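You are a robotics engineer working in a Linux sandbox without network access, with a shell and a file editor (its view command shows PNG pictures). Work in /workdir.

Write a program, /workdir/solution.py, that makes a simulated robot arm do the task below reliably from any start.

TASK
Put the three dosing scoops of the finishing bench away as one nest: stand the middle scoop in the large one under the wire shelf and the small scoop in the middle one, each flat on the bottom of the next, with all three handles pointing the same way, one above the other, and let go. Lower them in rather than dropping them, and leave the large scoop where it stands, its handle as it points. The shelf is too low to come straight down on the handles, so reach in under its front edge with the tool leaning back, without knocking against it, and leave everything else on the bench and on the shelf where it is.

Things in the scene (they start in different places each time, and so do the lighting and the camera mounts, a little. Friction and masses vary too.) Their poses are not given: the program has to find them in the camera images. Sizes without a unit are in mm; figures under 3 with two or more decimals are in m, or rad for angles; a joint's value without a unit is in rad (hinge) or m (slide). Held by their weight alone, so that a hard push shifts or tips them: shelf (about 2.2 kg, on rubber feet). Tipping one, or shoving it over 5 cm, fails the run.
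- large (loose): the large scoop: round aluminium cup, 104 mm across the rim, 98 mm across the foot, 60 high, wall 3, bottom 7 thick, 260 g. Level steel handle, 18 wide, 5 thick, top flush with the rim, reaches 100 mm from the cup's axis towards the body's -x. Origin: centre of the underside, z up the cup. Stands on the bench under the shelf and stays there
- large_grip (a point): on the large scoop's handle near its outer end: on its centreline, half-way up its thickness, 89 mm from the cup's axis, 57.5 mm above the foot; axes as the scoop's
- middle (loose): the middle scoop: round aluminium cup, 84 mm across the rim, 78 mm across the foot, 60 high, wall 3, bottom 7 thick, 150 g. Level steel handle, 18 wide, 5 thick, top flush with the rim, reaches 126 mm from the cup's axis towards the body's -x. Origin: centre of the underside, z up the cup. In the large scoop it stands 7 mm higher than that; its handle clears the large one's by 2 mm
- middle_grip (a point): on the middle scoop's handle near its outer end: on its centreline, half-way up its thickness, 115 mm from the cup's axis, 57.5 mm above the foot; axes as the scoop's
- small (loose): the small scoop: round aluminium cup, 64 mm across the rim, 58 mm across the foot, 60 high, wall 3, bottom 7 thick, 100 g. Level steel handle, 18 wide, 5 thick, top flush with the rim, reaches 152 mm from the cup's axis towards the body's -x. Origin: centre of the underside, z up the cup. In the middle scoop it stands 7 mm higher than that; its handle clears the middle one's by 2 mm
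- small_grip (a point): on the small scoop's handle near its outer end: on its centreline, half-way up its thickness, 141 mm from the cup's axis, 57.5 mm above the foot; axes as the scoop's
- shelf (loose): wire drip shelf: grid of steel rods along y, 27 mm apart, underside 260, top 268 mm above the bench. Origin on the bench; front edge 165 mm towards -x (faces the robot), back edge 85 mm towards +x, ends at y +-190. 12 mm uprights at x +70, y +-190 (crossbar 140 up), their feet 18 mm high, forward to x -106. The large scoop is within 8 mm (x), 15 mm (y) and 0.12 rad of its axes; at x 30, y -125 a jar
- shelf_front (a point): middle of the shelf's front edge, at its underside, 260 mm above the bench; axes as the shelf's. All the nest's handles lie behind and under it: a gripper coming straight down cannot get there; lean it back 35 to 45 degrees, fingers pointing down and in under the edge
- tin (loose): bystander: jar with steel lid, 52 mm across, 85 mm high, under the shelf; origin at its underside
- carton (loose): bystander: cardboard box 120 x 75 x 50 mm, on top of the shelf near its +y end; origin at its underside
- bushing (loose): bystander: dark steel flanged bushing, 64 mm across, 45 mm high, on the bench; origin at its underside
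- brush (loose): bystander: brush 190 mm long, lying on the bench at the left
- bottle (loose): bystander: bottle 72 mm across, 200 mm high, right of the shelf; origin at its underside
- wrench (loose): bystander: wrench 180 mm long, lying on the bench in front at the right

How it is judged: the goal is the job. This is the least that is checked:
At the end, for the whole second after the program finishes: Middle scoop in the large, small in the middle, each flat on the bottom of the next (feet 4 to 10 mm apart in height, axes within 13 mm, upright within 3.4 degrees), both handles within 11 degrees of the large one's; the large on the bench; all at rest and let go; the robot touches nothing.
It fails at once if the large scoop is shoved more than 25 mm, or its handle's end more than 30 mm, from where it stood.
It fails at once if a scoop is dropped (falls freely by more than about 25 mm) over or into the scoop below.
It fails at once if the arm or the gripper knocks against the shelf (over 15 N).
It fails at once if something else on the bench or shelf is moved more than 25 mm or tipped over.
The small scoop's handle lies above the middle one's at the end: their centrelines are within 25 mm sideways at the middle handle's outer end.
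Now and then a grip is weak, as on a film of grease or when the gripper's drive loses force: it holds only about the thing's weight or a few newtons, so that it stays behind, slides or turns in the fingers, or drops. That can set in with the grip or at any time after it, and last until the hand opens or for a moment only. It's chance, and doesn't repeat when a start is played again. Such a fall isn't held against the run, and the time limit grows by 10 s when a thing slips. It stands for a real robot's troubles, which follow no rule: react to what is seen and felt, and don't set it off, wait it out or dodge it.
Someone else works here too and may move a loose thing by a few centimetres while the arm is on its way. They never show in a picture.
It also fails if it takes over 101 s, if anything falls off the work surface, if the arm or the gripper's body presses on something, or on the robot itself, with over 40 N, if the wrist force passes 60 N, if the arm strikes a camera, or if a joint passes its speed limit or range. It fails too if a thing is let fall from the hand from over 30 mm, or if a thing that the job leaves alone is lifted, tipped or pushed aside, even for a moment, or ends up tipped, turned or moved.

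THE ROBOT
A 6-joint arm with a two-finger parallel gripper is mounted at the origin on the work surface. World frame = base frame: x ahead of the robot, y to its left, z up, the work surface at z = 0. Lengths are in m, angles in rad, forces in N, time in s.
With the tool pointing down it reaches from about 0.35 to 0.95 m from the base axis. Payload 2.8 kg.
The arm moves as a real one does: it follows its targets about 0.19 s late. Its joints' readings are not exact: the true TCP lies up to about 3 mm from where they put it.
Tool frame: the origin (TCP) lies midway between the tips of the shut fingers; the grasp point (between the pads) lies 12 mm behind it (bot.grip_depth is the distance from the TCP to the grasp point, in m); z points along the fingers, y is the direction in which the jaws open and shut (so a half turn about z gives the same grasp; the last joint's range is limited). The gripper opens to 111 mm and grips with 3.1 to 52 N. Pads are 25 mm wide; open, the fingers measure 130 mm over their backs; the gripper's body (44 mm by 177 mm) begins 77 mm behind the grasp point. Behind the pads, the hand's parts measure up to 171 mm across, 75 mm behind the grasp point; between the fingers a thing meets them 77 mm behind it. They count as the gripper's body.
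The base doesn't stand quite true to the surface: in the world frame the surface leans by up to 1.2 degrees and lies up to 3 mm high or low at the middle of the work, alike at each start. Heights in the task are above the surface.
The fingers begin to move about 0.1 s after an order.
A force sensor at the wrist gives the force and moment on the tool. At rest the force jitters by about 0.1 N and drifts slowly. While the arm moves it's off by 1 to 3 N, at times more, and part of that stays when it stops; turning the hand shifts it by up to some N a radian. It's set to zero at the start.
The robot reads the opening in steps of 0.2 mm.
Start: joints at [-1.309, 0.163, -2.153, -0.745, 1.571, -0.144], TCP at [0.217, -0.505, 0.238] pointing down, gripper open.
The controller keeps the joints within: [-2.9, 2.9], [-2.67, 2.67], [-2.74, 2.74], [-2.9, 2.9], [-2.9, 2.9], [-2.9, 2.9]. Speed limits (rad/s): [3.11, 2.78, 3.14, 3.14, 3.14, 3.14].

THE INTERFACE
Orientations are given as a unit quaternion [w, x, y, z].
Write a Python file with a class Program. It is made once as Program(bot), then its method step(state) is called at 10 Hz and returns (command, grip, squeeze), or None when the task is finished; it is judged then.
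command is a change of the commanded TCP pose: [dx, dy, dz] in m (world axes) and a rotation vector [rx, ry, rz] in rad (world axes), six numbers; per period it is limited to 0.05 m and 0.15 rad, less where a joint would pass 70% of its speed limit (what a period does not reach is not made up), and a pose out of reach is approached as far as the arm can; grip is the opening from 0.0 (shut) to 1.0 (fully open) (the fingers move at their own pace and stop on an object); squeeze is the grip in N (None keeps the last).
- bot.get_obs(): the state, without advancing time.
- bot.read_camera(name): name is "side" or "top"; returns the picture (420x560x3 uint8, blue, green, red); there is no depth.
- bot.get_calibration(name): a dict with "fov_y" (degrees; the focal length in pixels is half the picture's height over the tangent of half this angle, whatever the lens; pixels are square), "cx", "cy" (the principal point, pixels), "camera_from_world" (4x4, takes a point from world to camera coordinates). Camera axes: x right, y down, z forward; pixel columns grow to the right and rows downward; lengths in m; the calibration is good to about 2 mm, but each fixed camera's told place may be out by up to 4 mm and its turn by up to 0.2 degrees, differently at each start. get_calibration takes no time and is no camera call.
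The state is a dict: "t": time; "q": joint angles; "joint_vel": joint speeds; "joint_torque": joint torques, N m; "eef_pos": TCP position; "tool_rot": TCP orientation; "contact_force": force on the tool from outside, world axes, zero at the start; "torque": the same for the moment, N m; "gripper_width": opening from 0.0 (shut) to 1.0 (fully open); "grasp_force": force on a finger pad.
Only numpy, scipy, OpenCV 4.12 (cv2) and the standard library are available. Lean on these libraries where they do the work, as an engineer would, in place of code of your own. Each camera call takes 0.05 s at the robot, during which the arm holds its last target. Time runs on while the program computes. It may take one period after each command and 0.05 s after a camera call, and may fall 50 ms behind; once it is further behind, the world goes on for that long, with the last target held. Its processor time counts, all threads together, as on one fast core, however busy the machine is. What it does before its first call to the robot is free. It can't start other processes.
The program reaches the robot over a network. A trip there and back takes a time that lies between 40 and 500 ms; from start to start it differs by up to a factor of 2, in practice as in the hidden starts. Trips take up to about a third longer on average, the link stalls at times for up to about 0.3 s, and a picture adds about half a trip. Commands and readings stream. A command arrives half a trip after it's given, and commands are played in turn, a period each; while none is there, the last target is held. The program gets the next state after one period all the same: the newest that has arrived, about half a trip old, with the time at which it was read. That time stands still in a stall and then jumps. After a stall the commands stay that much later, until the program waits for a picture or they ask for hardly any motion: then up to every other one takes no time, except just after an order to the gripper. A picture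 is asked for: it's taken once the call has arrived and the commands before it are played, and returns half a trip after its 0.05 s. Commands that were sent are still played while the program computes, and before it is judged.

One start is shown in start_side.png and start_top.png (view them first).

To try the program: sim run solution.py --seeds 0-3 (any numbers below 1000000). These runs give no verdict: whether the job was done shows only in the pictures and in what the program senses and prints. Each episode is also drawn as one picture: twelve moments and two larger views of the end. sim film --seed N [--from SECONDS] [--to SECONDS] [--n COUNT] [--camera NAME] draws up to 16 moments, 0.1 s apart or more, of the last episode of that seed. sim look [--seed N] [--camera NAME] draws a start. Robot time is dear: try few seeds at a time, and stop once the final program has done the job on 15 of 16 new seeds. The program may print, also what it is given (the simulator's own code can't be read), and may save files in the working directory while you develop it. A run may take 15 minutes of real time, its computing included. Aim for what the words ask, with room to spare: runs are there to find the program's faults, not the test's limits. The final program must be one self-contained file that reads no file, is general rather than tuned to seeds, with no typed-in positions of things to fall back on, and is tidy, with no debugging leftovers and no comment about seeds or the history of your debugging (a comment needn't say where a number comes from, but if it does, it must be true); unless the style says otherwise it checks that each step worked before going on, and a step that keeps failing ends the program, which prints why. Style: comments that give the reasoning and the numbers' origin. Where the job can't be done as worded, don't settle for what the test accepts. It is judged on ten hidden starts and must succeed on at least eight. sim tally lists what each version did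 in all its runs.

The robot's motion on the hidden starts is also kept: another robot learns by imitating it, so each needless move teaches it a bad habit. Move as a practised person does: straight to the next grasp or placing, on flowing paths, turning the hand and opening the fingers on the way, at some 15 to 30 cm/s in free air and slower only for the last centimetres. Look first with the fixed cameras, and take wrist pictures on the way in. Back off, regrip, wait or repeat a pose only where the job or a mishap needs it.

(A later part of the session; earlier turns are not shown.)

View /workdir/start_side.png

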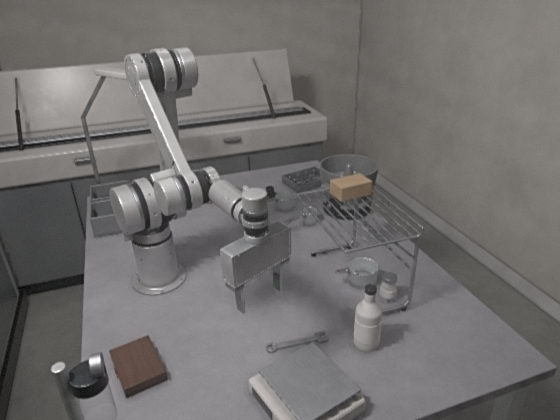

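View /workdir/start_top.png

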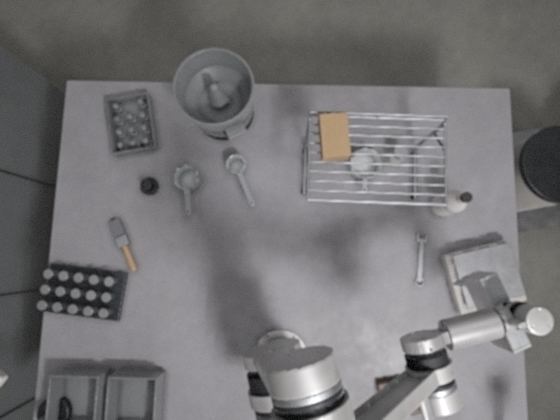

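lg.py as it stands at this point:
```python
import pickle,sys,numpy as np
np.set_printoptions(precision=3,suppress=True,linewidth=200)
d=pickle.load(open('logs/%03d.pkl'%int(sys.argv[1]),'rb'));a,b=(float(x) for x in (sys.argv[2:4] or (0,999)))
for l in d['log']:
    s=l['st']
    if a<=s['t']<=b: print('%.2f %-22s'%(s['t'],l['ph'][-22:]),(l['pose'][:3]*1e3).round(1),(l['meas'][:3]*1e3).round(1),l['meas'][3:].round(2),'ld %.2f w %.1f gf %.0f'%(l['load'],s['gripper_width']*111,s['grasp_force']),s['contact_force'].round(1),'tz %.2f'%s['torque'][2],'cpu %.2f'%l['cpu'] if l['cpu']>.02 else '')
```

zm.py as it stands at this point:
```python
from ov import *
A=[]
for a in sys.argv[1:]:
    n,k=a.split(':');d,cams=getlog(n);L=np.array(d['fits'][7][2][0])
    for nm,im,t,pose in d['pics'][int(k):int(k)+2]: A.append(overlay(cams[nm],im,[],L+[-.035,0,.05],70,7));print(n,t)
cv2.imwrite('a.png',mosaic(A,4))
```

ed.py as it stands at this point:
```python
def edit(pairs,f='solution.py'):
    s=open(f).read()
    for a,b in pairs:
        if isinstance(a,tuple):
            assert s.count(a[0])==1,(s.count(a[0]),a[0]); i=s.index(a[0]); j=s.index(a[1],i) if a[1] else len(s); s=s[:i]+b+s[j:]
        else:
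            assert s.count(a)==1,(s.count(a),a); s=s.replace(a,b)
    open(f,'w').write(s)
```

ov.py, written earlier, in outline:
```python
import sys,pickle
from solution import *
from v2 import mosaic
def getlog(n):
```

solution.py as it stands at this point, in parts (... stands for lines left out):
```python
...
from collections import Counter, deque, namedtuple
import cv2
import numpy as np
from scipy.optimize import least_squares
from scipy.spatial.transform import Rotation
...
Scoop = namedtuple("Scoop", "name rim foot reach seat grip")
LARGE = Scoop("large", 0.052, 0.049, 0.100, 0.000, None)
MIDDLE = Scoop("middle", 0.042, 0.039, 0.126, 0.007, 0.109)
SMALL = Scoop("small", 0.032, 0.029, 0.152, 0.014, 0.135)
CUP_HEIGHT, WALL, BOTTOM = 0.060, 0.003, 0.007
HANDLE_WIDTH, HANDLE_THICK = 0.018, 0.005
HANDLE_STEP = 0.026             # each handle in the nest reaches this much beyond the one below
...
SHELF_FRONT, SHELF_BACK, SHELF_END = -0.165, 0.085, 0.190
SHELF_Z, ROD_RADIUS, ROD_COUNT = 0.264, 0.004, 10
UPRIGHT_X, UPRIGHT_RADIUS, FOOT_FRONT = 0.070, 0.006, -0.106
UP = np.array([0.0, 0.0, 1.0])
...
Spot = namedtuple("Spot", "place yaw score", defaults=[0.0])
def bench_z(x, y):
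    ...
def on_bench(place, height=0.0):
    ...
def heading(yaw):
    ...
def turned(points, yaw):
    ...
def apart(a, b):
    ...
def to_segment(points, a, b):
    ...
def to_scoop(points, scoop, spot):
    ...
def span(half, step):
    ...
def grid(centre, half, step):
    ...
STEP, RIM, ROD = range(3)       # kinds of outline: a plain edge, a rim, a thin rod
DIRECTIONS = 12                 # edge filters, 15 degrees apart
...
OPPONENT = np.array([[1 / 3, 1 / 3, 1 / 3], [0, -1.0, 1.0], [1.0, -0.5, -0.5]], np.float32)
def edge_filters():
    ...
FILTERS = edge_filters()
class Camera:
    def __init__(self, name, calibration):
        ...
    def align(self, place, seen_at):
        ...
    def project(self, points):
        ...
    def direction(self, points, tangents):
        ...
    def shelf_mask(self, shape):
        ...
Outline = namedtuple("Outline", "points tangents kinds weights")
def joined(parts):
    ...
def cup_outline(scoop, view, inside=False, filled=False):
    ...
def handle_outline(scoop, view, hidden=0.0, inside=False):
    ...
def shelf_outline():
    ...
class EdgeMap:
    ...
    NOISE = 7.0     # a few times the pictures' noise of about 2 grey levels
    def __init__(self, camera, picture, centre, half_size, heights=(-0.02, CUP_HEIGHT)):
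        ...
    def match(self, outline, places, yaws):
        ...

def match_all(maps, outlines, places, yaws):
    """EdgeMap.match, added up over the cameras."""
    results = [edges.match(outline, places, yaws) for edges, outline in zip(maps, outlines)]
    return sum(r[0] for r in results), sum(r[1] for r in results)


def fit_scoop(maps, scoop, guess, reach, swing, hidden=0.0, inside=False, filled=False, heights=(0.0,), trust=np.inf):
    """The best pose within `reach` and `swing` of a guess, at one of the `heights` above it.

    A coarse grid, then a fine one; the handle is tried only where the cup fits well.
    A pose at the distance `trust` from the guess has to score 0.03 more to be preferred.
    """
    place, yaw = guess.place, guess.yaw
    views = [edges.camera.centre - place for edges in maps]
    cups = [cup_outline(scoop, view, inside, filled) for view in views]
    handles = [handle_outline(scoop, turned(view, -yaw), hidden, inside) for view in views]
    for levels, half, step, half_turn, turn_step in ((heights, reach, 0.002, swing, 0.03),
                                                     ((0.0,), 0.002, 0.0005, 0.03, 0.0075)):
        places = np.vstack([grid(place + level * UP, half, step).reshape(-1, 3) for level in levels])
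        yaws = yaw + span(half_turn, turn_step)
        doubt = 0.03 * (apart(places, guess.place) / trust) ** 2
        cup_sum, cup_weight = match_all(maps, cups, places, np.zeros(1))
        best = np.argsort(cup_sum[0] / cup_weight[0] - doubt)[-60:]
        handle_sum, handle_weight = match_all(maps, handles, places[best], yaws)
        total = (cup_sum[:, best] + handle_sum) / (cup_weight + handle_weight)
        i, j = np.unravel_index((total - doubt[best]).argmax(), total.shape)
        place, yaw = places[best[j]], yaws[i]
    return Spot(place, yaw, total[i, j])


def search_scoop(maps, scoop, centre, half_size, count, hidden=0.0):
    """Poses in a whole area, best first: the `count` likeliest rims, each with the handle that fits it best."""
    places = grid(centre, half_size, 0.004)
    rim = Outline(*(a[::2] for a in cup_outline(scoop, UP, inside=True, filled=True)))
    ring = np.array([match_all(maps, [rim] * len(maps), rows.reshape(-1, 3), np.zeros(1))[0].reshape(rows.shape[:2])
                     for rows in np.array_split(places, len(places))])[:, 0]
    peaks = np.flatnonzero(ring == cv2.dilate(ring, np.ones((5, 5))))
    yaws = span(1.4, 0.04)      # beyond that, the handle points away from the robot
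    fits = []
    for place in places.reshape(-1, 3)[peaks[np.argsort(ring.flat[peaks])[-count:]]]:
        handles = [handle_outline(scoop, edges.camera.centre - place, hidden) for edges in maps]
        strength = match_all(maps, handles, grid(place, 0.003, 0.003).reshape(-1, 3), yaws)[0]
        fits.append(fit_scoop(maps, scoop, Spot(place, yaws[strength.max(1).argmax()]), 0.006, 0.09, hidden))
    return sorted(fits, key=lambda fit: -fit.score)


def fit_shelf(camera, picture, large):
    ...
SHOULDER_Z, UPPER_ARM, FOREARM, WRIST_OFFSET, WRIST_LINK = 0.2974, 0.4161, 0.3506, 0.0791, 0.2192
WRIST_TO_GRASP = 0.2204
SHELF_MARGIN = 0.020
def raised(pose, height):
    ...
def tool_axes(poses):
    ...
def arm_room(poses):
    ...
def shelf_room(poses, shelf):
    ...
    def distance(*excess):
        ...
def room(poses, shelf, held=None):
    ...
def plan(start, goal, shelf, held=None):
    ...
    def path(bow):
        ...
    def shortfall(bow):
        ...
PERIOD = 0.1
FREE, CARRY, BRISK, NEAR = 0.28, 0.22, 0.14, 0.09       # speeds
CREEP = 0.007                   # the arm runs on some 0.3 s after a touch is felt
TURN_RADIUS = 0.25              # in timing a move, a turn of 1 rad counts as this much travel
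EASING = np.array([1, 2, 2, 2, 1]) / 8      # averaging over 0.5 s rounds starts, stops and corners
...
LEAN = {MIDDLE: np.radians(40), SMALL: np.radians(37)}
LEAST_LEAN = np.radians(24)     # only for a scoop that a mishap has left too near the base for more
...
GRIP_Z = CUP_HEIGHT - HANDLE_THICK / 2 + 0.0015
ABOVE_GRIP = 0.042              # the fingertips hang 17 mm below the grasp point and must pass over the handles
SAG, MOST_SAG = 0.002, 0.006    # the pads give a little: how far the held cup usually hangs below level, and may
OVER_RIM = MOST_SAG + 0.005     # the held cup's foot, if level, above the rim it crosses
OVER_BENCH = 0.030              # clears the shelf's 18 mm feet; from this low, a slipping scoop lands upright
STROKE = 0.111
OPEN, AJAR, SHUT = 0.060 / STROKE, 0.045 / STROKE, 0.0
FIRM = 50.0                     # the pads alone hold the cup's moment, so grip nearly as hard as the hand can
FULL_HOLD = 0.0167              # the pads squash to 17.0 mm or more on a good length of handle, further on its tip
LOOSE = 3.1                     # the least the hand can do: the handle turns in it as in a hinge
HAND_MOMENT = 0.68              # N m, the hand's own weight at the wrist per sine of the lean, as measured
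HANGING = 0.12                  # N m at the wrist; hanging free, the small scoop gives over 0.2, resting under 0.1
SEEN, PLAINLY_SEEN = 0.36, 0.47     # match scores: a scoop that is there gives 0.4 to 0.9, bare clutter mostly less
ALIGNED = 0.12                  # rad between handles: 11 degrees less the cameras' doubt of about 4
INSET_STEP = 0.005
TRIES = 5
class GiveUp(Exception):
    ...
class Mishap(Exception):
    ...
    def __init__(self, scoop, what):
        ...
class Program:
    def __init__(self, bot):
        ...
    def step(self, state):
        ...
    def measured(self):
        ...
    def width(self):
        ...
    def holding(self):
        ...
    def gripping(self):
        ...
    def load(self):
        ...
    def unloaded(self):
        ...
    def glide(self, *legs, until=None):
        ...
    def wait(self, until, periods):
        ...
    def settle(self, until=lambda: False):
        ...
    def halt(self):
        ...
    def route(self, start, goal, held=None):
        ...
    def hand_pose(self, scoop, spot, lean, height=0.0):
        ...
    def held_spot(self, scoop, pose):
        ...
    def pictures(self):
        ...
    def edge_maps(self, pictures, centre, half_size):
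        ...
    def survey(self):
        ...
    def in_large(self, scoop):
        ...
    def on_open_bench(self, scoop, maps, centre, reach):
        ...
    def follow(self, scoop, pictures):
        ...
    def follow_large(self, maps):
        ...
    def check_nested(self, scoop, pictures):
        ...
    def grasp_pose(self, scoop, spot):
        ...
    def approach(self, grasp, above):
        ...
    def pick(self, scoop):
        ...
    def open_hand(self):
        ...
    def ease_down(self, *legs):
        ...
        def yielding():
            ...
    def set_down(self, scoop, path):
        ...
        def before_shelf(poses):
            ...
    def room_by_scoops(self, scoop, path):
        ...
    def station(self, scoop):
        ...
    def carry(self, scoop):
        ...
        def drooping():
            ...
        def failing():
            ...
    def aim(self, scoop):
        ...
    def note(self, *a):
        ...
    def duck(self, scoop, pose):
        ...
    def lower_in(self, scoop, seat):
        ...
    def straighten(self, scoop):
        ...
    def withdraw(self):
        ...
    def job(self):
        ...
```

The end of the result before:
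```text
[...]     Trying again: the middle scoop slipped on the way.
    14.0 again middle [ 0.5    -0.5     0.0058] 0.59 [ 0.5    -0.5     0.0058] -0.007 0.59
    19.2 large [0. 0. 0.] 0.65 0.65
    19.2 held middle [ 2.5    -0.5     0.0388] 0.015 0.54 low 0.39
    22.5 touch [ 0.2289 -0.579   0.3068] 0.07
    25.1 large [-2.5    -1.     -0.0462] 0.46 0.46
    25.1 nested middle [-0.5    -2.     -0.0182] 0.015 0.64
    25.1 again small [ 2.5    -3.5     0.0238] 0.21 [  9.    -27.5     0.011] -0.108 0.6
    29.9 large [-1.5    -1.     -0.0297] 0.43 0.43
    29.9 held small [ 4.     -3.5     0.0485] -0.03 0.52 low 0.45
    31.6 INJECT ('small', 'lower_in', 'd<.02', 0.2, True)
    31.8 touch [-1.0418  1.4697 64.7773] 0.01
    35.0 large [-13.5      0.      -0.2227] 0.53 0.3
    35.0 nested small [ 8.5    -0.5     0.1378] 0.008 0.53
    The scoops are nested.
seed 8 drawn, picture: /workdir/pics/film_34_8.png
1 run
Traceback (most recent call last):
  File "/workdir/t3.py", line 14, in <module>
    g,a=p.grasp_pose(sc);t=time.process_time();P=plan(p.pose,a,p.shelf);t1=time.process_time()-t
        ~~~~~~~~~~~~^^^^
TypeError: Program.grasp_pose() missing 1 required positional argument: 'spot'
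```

```bash
cd /workdir; cat > hl.py <<'E'
import pickle,sys,numpy as np
for n in sys.argv[1:]:
    L=pickle.load(open('logs/%03d.pkl'%int(n),'rb'))['log']
    bad=lambda l:'halt' in l['ph'] or 'set_down' in l['ph'] or 'ease' in l['ph']
    for i in range(5,len(L)-3):
        if bad(L[i]) and not bad(L[i-1]) and not bad(L[i-2]): print(n,'%.1f'%L[i]['st']['t'],' '.join('z%.0f:%.2f/%.0fN/%.1f'%(l['meas'][2]*1e3,l['load'],l['st']['grasp_force'],l['st']['gripper_width']*111) for l in L[i-4:i+3]))
E
python3 hl.py 639 242 549; python3 lg.py 242 7.3 9.3|cut -c1-140; python3 zm.py 242:4 017:6 549:18 549:10
```

View /workdir/a.png

```text
639 8.3 z133:0.32/50N/17.2 z133:0.32/50N/17.2 z133:0.30/50N/17.2 z133:0.32/50N/17.2 z133:0.17/15N/17.7 z133:0.32/50N/17.0 z133:0.33/50N/17.0
639 12.9 z61:-0.08/50N/17.2 z61:0.02/41N/17.2 z62:0.06/38N/17.2 z64:0.06/38N/17.2 z69:0.08/38N/17.2 z76:0.17/50N/17.0 z83:0.18/50N/17.0
639 16.8 z95:0.28/50N/17.2 z98:0.29/50N/17.2 z100:0.30/50N/17.2 z104:0.32/50N/17.2 z107:0.00/50N/17.9 z111:-0.01/50N/18.6 z116:0.05/50N/18.6
639 32.6 z138:0.28/50N/17.0 z138:0.30/50N/17.0 z138:0.29/50N/17.0 z138:0.30/50N/17.0 z138:0.05/50N/17.9 z138:0.00/50N/17.9 z138:0.04/50N/17.9
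639 33.2 z138:0.04/50N/17.9 z138:0.07/50N/17.9 z138:0.05/50N/17.9 z138:0.06/50N/17.9 z138:0.06/50N/17.9 z138:0.07/50N/17.9 z138:0.08/50N/17.9
242 9.0 z130:0.38/50N/17.2 z131:0.35/50N/17.2 z131:0.37/50N/17.2 z131:0.36/50N/17.2 z131:0.35/50N/17.2 z131:0.37/50N/17.2 z131:0.37/50N/17.2
242 14.9 z131:0.36/50N/17.2 z130:0.36/50N/17.2 z129:0.42/50N/17.2 z129:0.37/50N/17.2 z129:0.02/50N/17.9 z129:0.09/50N/18.3 z130:-0.05/50N/18.1
242 15.7 z133:0.05/50N/17.9 z131:0.01/50N/17.9 z130:-0.02/50N/17.9 z131:0.03/50N/17.9 z131:0.04/50N/17.9 z130:0.00/50N/17.9 z130:0.02/50N/17.9
242 34.5 z137:0.21/50N/17.2 z136:0.13/50N/17.2 z128:0.22/50N/17.2 z119:0.22/50N/17.2 z109:-0.01/50N/18.1 z101:0.01/50N/17.9 z92:0.02/50N/17.9
549 8.1 z119:0.22/50N/17.0 z124:0.30/50N/17.0 z127:0.26/50N/17.0 z132:0.24/50N/17.0 z134:0.02/50N/17.9 z134:0.04/50N/18.1 z133:0.05/50N/19.0
549 12.6 z60:-0.00/0N/31.4 z61:-0.00/0N/19.2 z62:0.13/50N/17.2 z62:0.05/50N/17.2 z62:0.06/6N/17.9 z62:0.07/5N/17.9 z64:0.09/5N/17.9
549 31.8 z137:0.28/50N/17.2 z138:0.27/50N/17.2 z138:0.27/50N/17.2 z137:0.25/50N/17.2 z138:0.01/50N/18.1 z135:-0.05/50N/17.9 z127:0.09/50N/17.9
7.32 carry/glide            [502.6 -60.6 117.2] [516.2  19.7 105.8] [0.05 0.69] ld 0.35 w 17.2 gf 50 [-0.4  0.3 -0.7] tz 0.02 
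7.42 carry/glide            [496.4 -81.4 119.7] [514.   -1.9 108.4] [0.04 0.69] ld 0.35 w 17.2 gf 50 [-0.7 -1.2 -0.7] tz 0.02 
7.51 carry/glide            [ 489.1 -101.9  122.2] [511.  -21.7 110.8] [0.04 0.69] ld 0.36 w 17.2 gf 50 [ 0.8  0.  -1.4] tz 0.00 
7.62 carry/glide            [ 480.7 -122.   124.6] [506.4 -44.8 113.6] [0.03 0.69] ld 0.37 w 17.2 gf 50 [-0.1 -2.1 -2.6] tz -0.00 
7.72 carry/glide            [ 472.3 -140.1  126.8] [501.1 -65.9 116.6] [0.02 0.69] ld 0.36 w 17.2 gf 50 [ 0.7 -0.2 -1.9] tz 0.02 
7.81 carry/glide            [ 465.5 -153.7  128.5] [495.2 -85.  119.6] [0.02 0.7 ] ld 0.36 w 17.2 gf 50 [-0.  -0.1 -1.8] tz 0.02 
7.91 carry/glide            [ 460.8 -162.4  129.5] [ 487.9 -105.5  123.3] [0.01 0.7 ] ld 0.37 w 17.2 gf 50 [ 2.4 -1.3 -2. ] tz 0.00 
8.02 carry/glide            [ 458.7 -166.3  130. ] [ 479.3 -126.4  126.6] [0.01 0.7 ] ld 0.34 w 17.2 gf 50 [ 1.3  1.3 -2.3] tz -0.02 
8.12 carry/glide            [ 458.3 -167.   130.1] [ 471.7 -142.8  128.5] [0.  0.7] ld 0.40 w 17.2 gf 50 [ 0.8 -2.1 -2.4] tz -0.03 
8.22 carry/settle/wait      [ 458.3 -167.   130.1] [ 465.6 -155.   130.2] [-0.   0.7] ld 0.38 w 17.2 gf 50 [-0.3 -0.9 -3.2] tz -0.04 
8.32 carry/settle/wait      [ 458.3 -167.   130.1] [ 461.7 -162.3  131. ] [-0.01  0.7 ] ld 0.35 w 17.2 gf 50 [ 0.2 -0.6 -1.7] tz -0.03 
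8.42 carry/settle/wait      [ 458.3 -167.   130.1] [ 459.7 -165.6  131. ] [-0.01  0.7 ] ld 0.37 w 17.2 gf 50 [ 0.1 -0.2 -2.4] tz -0.01 
8.52 aim                    [ 458.3 -167.   130.1] [ 459.  -166.5  130.8] [-0.01  0.7 ] ld 0.36 w 17.2 gf 50 [-0.2  0.  -2. ] tz -0.02 cpu 0
9.00 t_down/ease_down/glide [ 458.3 -167.   129.3] [ 458.4 -167.3  130.6] [-0.01  0.7 ] ld 0.35 w 17.2 gf 50 [ 0.1 -0.3 -1.9] tz -0.01 
9.09 t_down/ease_down/glide [ 458.3 -167.   126.9] [ 458.4 -167.4  130.6] [-0.01  0.7 ] ld 0.37 w 17.2 gf 50 [-0.2 -0.1 -1.8] tz -0.01 
9.20 t_down/ease_down/glide [ 458.3 -167.   123. ] [ 458.4 -167.4  130.6] [-0.01  0.7 ] ld 0.37 w 17.2 gf 50 [ 0.2 -0.2 -1.7] tz 0.02 
9.30 t_down/ease_down/glide [ 458.3 -167.   117.6] [ 458.3 -167.4  130.6] [-0.01  0.7 ] ld 0.36 w 17.2 gf 50 [ 0.1 -0.2 -1.6] tz 0.00 
242 8.5167
242 8.5167
017 13.5417
017 13.5417
549 25.0583
549 25.0583
```

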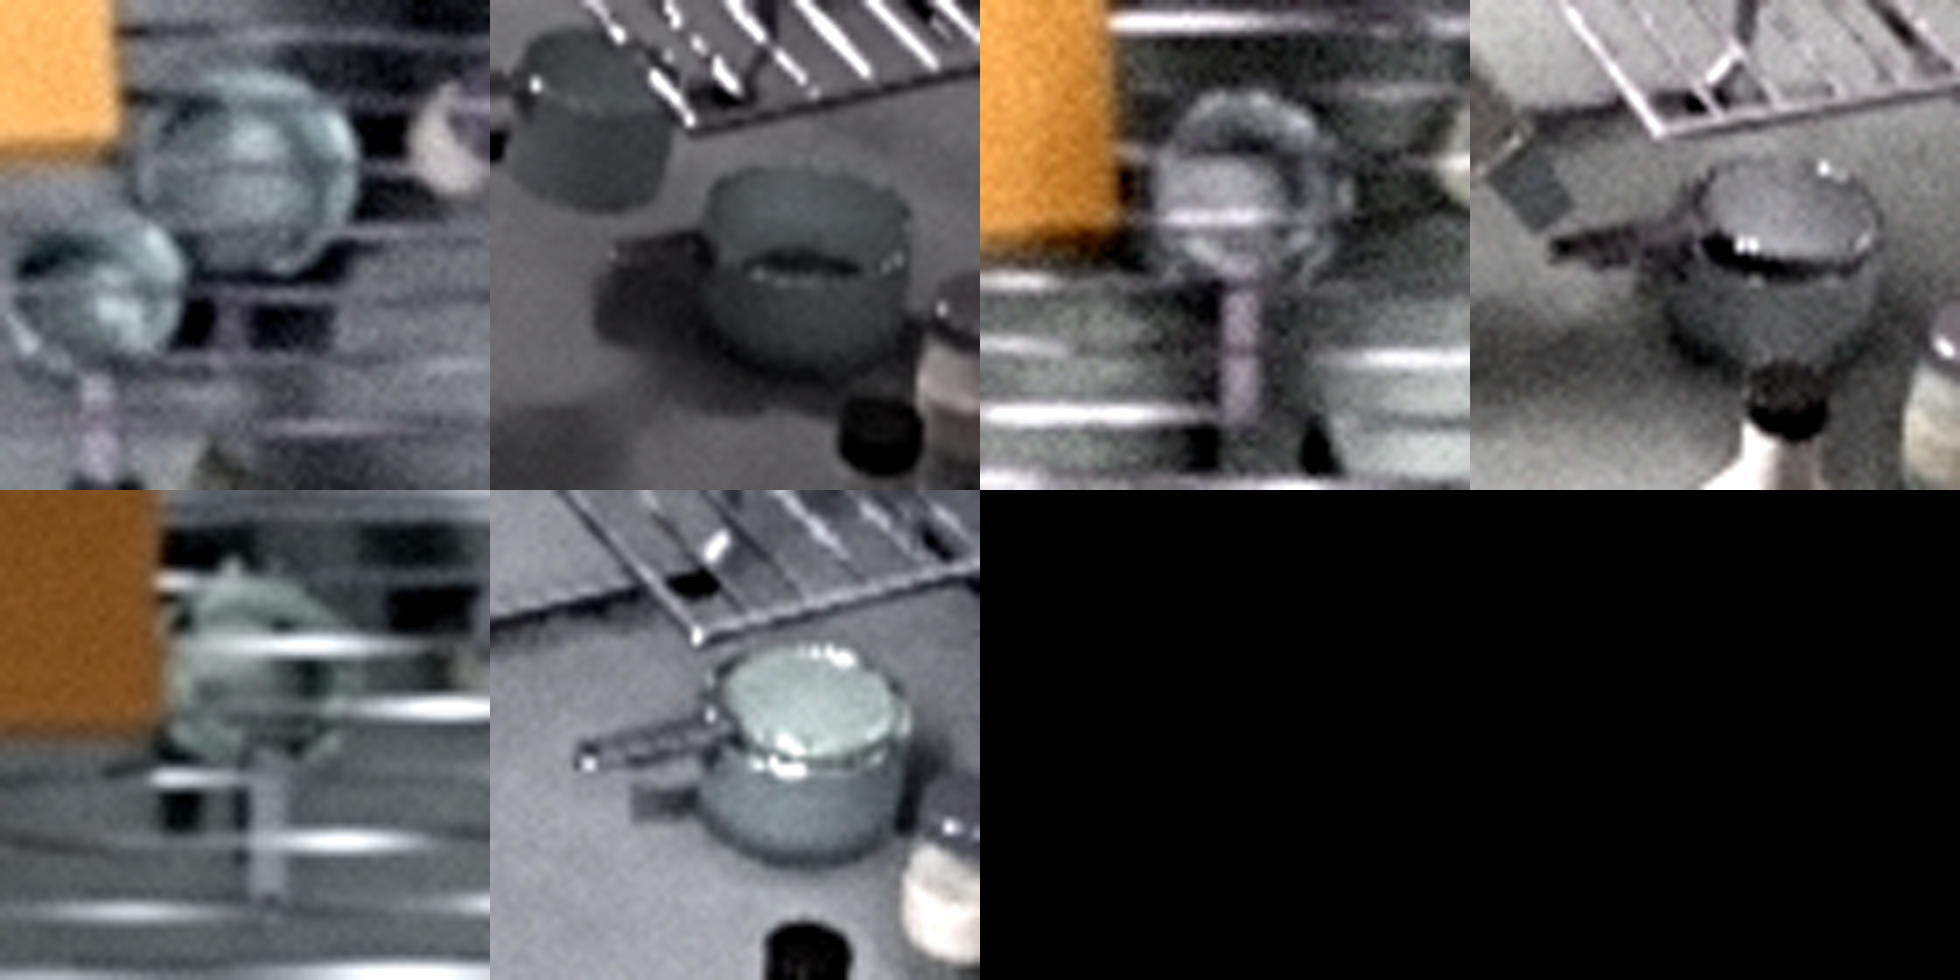

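```bash
cd /workdir; python3 - <<'E'
from ed import edit
edit([
(("def fit_scoop(","def search_scoop("),
'''def pitched(outline, scoop, pitch, yaw):
    """The outline of a scoop heading along `yaw`, turned cup-down about its grip."""
    turn = Rotation.from_rotvec(pitch * heading(yaw + np.pi / 2))
    grip = CUP_HEIGHT * UP - scoop.grip * heading(yaw)
    return outline._replace(points=turn.apply(outline.points - grip) + grip, tangents=turn.apply(outline.tangents))


def fit_scoop(maps, scoop, guess, reach, swing, hidden=0.0, inside=False, filled=False, pitch=0.0, trust=np.inf):
    """The best pose within `reach` and `swing` of a guess: a coarse grid, then a fine one.

    The score falls with the square of the distance from the guess, by 0.03 at the distance `trust`.
    """
    place, yaw = guess.place, guess.yaw
    views = [edges.camera.centre - place for edges in maps]
    cups = [cup_outline(scoop, view, inside, filled) for view in views]
    handles = [handle_outline(scoop, turned(view, -yaw), hidden, inside) for view in views]
    if pitch:
        cups = [pitched(cup, scoop, pitch, yaw) for cup in cups]
        handles = [pitched(handle, scoop, pitch, 0.0) for handle in handles]
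    for half, step, half_turn, turn_step in ((reach, 0.002, swing, 0.03), (0.002, 0.0005, 0.03, 0.0075)):
        places, yaws = grid(place, half, step).reshape(-1, 3), yaw + span(half_turn, turn_step)
        doubt = 0.03 * (apart(places, guess.place) / trust) ** 2
        cup_sum, cup_weight = match_all(maps, cups, places, np.zeros(1))
        best = np.argsort(cup_sum[0] / cup_weight[0] - doubt)[-60:]     # try the handle only where the cup fits
        handle_sum, handle_weight = match_all(maps, handles, places[best], yaws)
        total = (cup_sum[:, best] + handle_sum) / (cup_weight + handle_weight) - doubt[best]
        i, j = np.unravel_index(total.argmax(), total.shape)
        place, yaw = places[best[j]], yaws[i]
    return Spot(place, yaw, total[i, j])


''')])
E
cat > t6.py <<'E'
from ov import *;import time
np.set_printoptions(precision=2,suppress=True,linewidth=200)
for n in sys.argv[1:]:
    d,cams=getlog(n);L=Spot(*d['fits'][7][2])
    for k in range(4,len(d['pics'])+1,2):
        F=[f for f in d['fits'] if f[0]==k];pics=d['pics'][k-2:k]
        hs=[f for f in F if f[2][0][2]>.055]
        if hs:
            maps=[EdgeMap(cams[p[0]],p[1],L.place,.22,(0,.13)) for p in pics]
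            sc=SC[hs[0][1]];pose=pics[0][3];g=sc.grip+(.006 if n in('1','001','488') else 0);h=Spot(pose[:3]+g*heading(pose[3])-(GRIP_Z)*UP,pose[3]);t=time.process_time()
            R=[fit_scoop(maps,sc,h,.014,.06,hidden=.04,trust=.01,pitch=np.radians(p)) for p in(-1,1,3,5,8,12,17,23)]
            print(n,'%.0f %-6s'%(pics[0][2],sc.name),np.array([r.score for r in R]),[((r.place-h.place)[:2]*1e3).round(1).tolist() for r in R[1:4]],'%.2f'%(time.process_time()-t))
E
python3 t6.py 001 017 242 488 549 639;  python3 lg.py 242 5.8 7.4|cut -c1-140
```

```text
001 10 middle [0.55 0.59 0.56 0.47 0.38 0.34 0.34 0.32] [[-1.0, 0.0], [-0.5, 1.5], [0.5, 2.5]] 0.05
001 22 small  [0.43 0.52 0.56 0.5  0.42 0.41 0.46 0.34] [[1.0, 1.0], [2.5, 2.0], [5.0, 2.5]] 0.04
017 9 middle [0.48 0.5  0.45 0.35 0.33 0.25 0.3  0.31] [[3.5, 2.0], [5.0, 3.5], [4.5, 2.0]] 0.05
017 28 small  [0.54 0.53 0.48 0.41 0.35 0.4  0.43 0.34] [[-1.0, 0.5], [-2.5, 1.5], [-2.0, 1.5]] 0.04
242 9 middle [0.28 0.38 0.42 0.5  0.62 0.53 0.43 0.32] [[-10.5, -12.5], [-8.5, -10.5], [-6.0, -2.0]] 0.04
242 14 middle [0.56 0.58 0.55 0.48 0.4  0.33 0.3  0.23] [[0.5, 1.0], [2.5, 2.0], [4.0, 1.5]] 0.04
242 21 middle [0.56 0.58 0.52 0.43 0.36 0.32 0.28 0.22] [[1.0, 0.0], [2.5, 0.5], [4.0, -0.5]] 0.04
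242 32 small  [0.45 0.48 0.44 0.38 0.33 0.28 0.29 0.24] [[-1.0, 3.0], [0.5, 4.5], [1.5, 3.0]] 0.04
488 10 middle [0.54 0.62 0.73 0.72 0.52 0.34 0.31 0.29] [[-1.0, -4.0], [0.5, -1.5], [3.0, 1.5]] 0.04
488 21 small  [0.55 0.61 0.61 0.5  0.32 0.39 0.36 0.3 ] [[0.0, -2.5], [2.5, 2.0], [5.0, 6.5]] 0.05
549 19 middle [0.5  0.53 0.51 0.45 0.38 0.31 0.32 0.34] [[2.5, -0.5], [5.0, 1.5], [7.5, 3.0]] 0.04
549 30 small  [0.44 0.5  0.51 0.44 0.32 0.32 0.32 0.34] [[4.5, -3.5], [8.0, 0.5], [11.5, 4.5]] 0.07
639 22 middle [0.49 0.5  0.45 0.42 0.35 0.34 0.28 0.28] [[3.5, 2.0], [5.0, 1.5], [7.0, 0.5]] 0.05
639 32 small  [0.39 0.43 0.41 0.32 0.31 0.28 0.26 0.28] [[3.5, 0.0], [5.5, 2.5], [4.5, 2.0]] 0.05
639 39 small  [0.43 0.46 0.42 0.35 0.33 0.28 0.3  0.3 ] [[2.0, -2.0], [4.0, 0.0], [2.5, -1.5]] 0.05
5.81 pick/pick/wait         [511.8 157.1  60.9] [512.1 156.7  62.1] [0.07 0.7 ] ld 0.02 w 28.5 gf 0 [-0.  -1.3  0.1] tz -0.04 
5.92 carry/glide            [511.8 157.1  62.1] [512.  156.7  61.9] [0.07 0.7 ] ld -0.09 w 17.2 gf 50 [0.  0.5 0.5] tz 0.22 cpu 0.03
6.02 carry/glide            [511.8 157.1  65.4] [512.  156.6  61.8] [0.07 0.7 ] ld -0.11 w 17.2 gf 50 [-0.4 -0.4  0.9] tz 0.01 
6.11 carry/glide            [511.8 156.9  71.4] [512.  156.7  61.9] [0.07 0.7 ] ld -0.12 w 17.2 gf 50 [-0.6 -0.9  1.3] tz -0.03 
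6.21 carry/glide            [512.2 153.9  79.3] [511.9 156.6  61.8] [0.07 0.7 ] ld -0.12 w 17.2 gf 50 [-0.5 -0.6  1.2] tz -0.02 
6.32 carry/glide            [513.1 145.4  86.7] [512.1 156.6  62.2] [0.07 0.7 ] ld 0.13 w 17.2 gf 50 [-0.3 -0.1 -1.8] tz -0.02 
6.42 carry/glide            [514.4 131.5  92.5] [511.8 156.6  66.7] [0.07 0.7 ] ld 0.35 w 17.2 gf 50 [ 0.2 -0.1 -2.2] tz 0.02 
6.52 carry/glide            [516.  112.3  96.3] [511.4 156.5  74.2] [0.07 0.7 ] ld 0.40 w 17.2 gf 50 [ 0.4 -0.4 -2.9] tz 0.01 
6.62 carry/glide            [517.3  90.5  98.9] [512.1 153.   83.3] [0.08 0.7 ] ld 0.37 w 17.2 gf 50 [ 0.3  1.5 -2.6] tz 0.06 
6.71 carry/glide            [517.9  68.7 101.6] [513.6 142.9  89.6] [0.08 0.7 ] ld 0.33 w 17.2 gf 50 [-0.8  0.5 -0.6] tz 0.06 
6.82 carry/glide            [517.7  47.  104.2] [515.3 125.5  92.6] [0.07 0.69] ld 0.40 w 17.2 gf 50 [-0.3  0.2 -2.7] tz 0.05 
6.92 carry/glide            [516.7  25.2 106.8] [516.7 106.1  95.6] [0.07 0.69] ld 0.36 w 17.2 gf 50 [-0.1  0.  -2.6] tz 0.02 
7.02 carry/glide            [514.7   3.5 109.4] [517.7  84.9  98.3] [0.06 0.69] ld 0.66 w 17.2 gf 50 [ 1.4  0.3 -2.8] tz 0.07 
7.12 carry/glide            [511.7 -18.  112. ] [517.9  63.3 100.6] [0.06 0.69] ld 0.24 w 17.2 gf 50 [-1.4 -1.8 -1.1] tz 0.02 
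7.22 carry/glide            [507.7 -39.4 114.6] [517.5  41.5 103.1] [0.05 0.69] ld 0.31 w 17.2 gf 50 [-0.1 -0.6 -1.1] tz 0.01 
7.32 carry/glide            [502.6 -60.6 117.2] [516.2  19.7 105.8] [0.05 0.69] ld 0.35 w 17.2 gf 50 [-0.4  0.3 -0.7] tz 0.02
```

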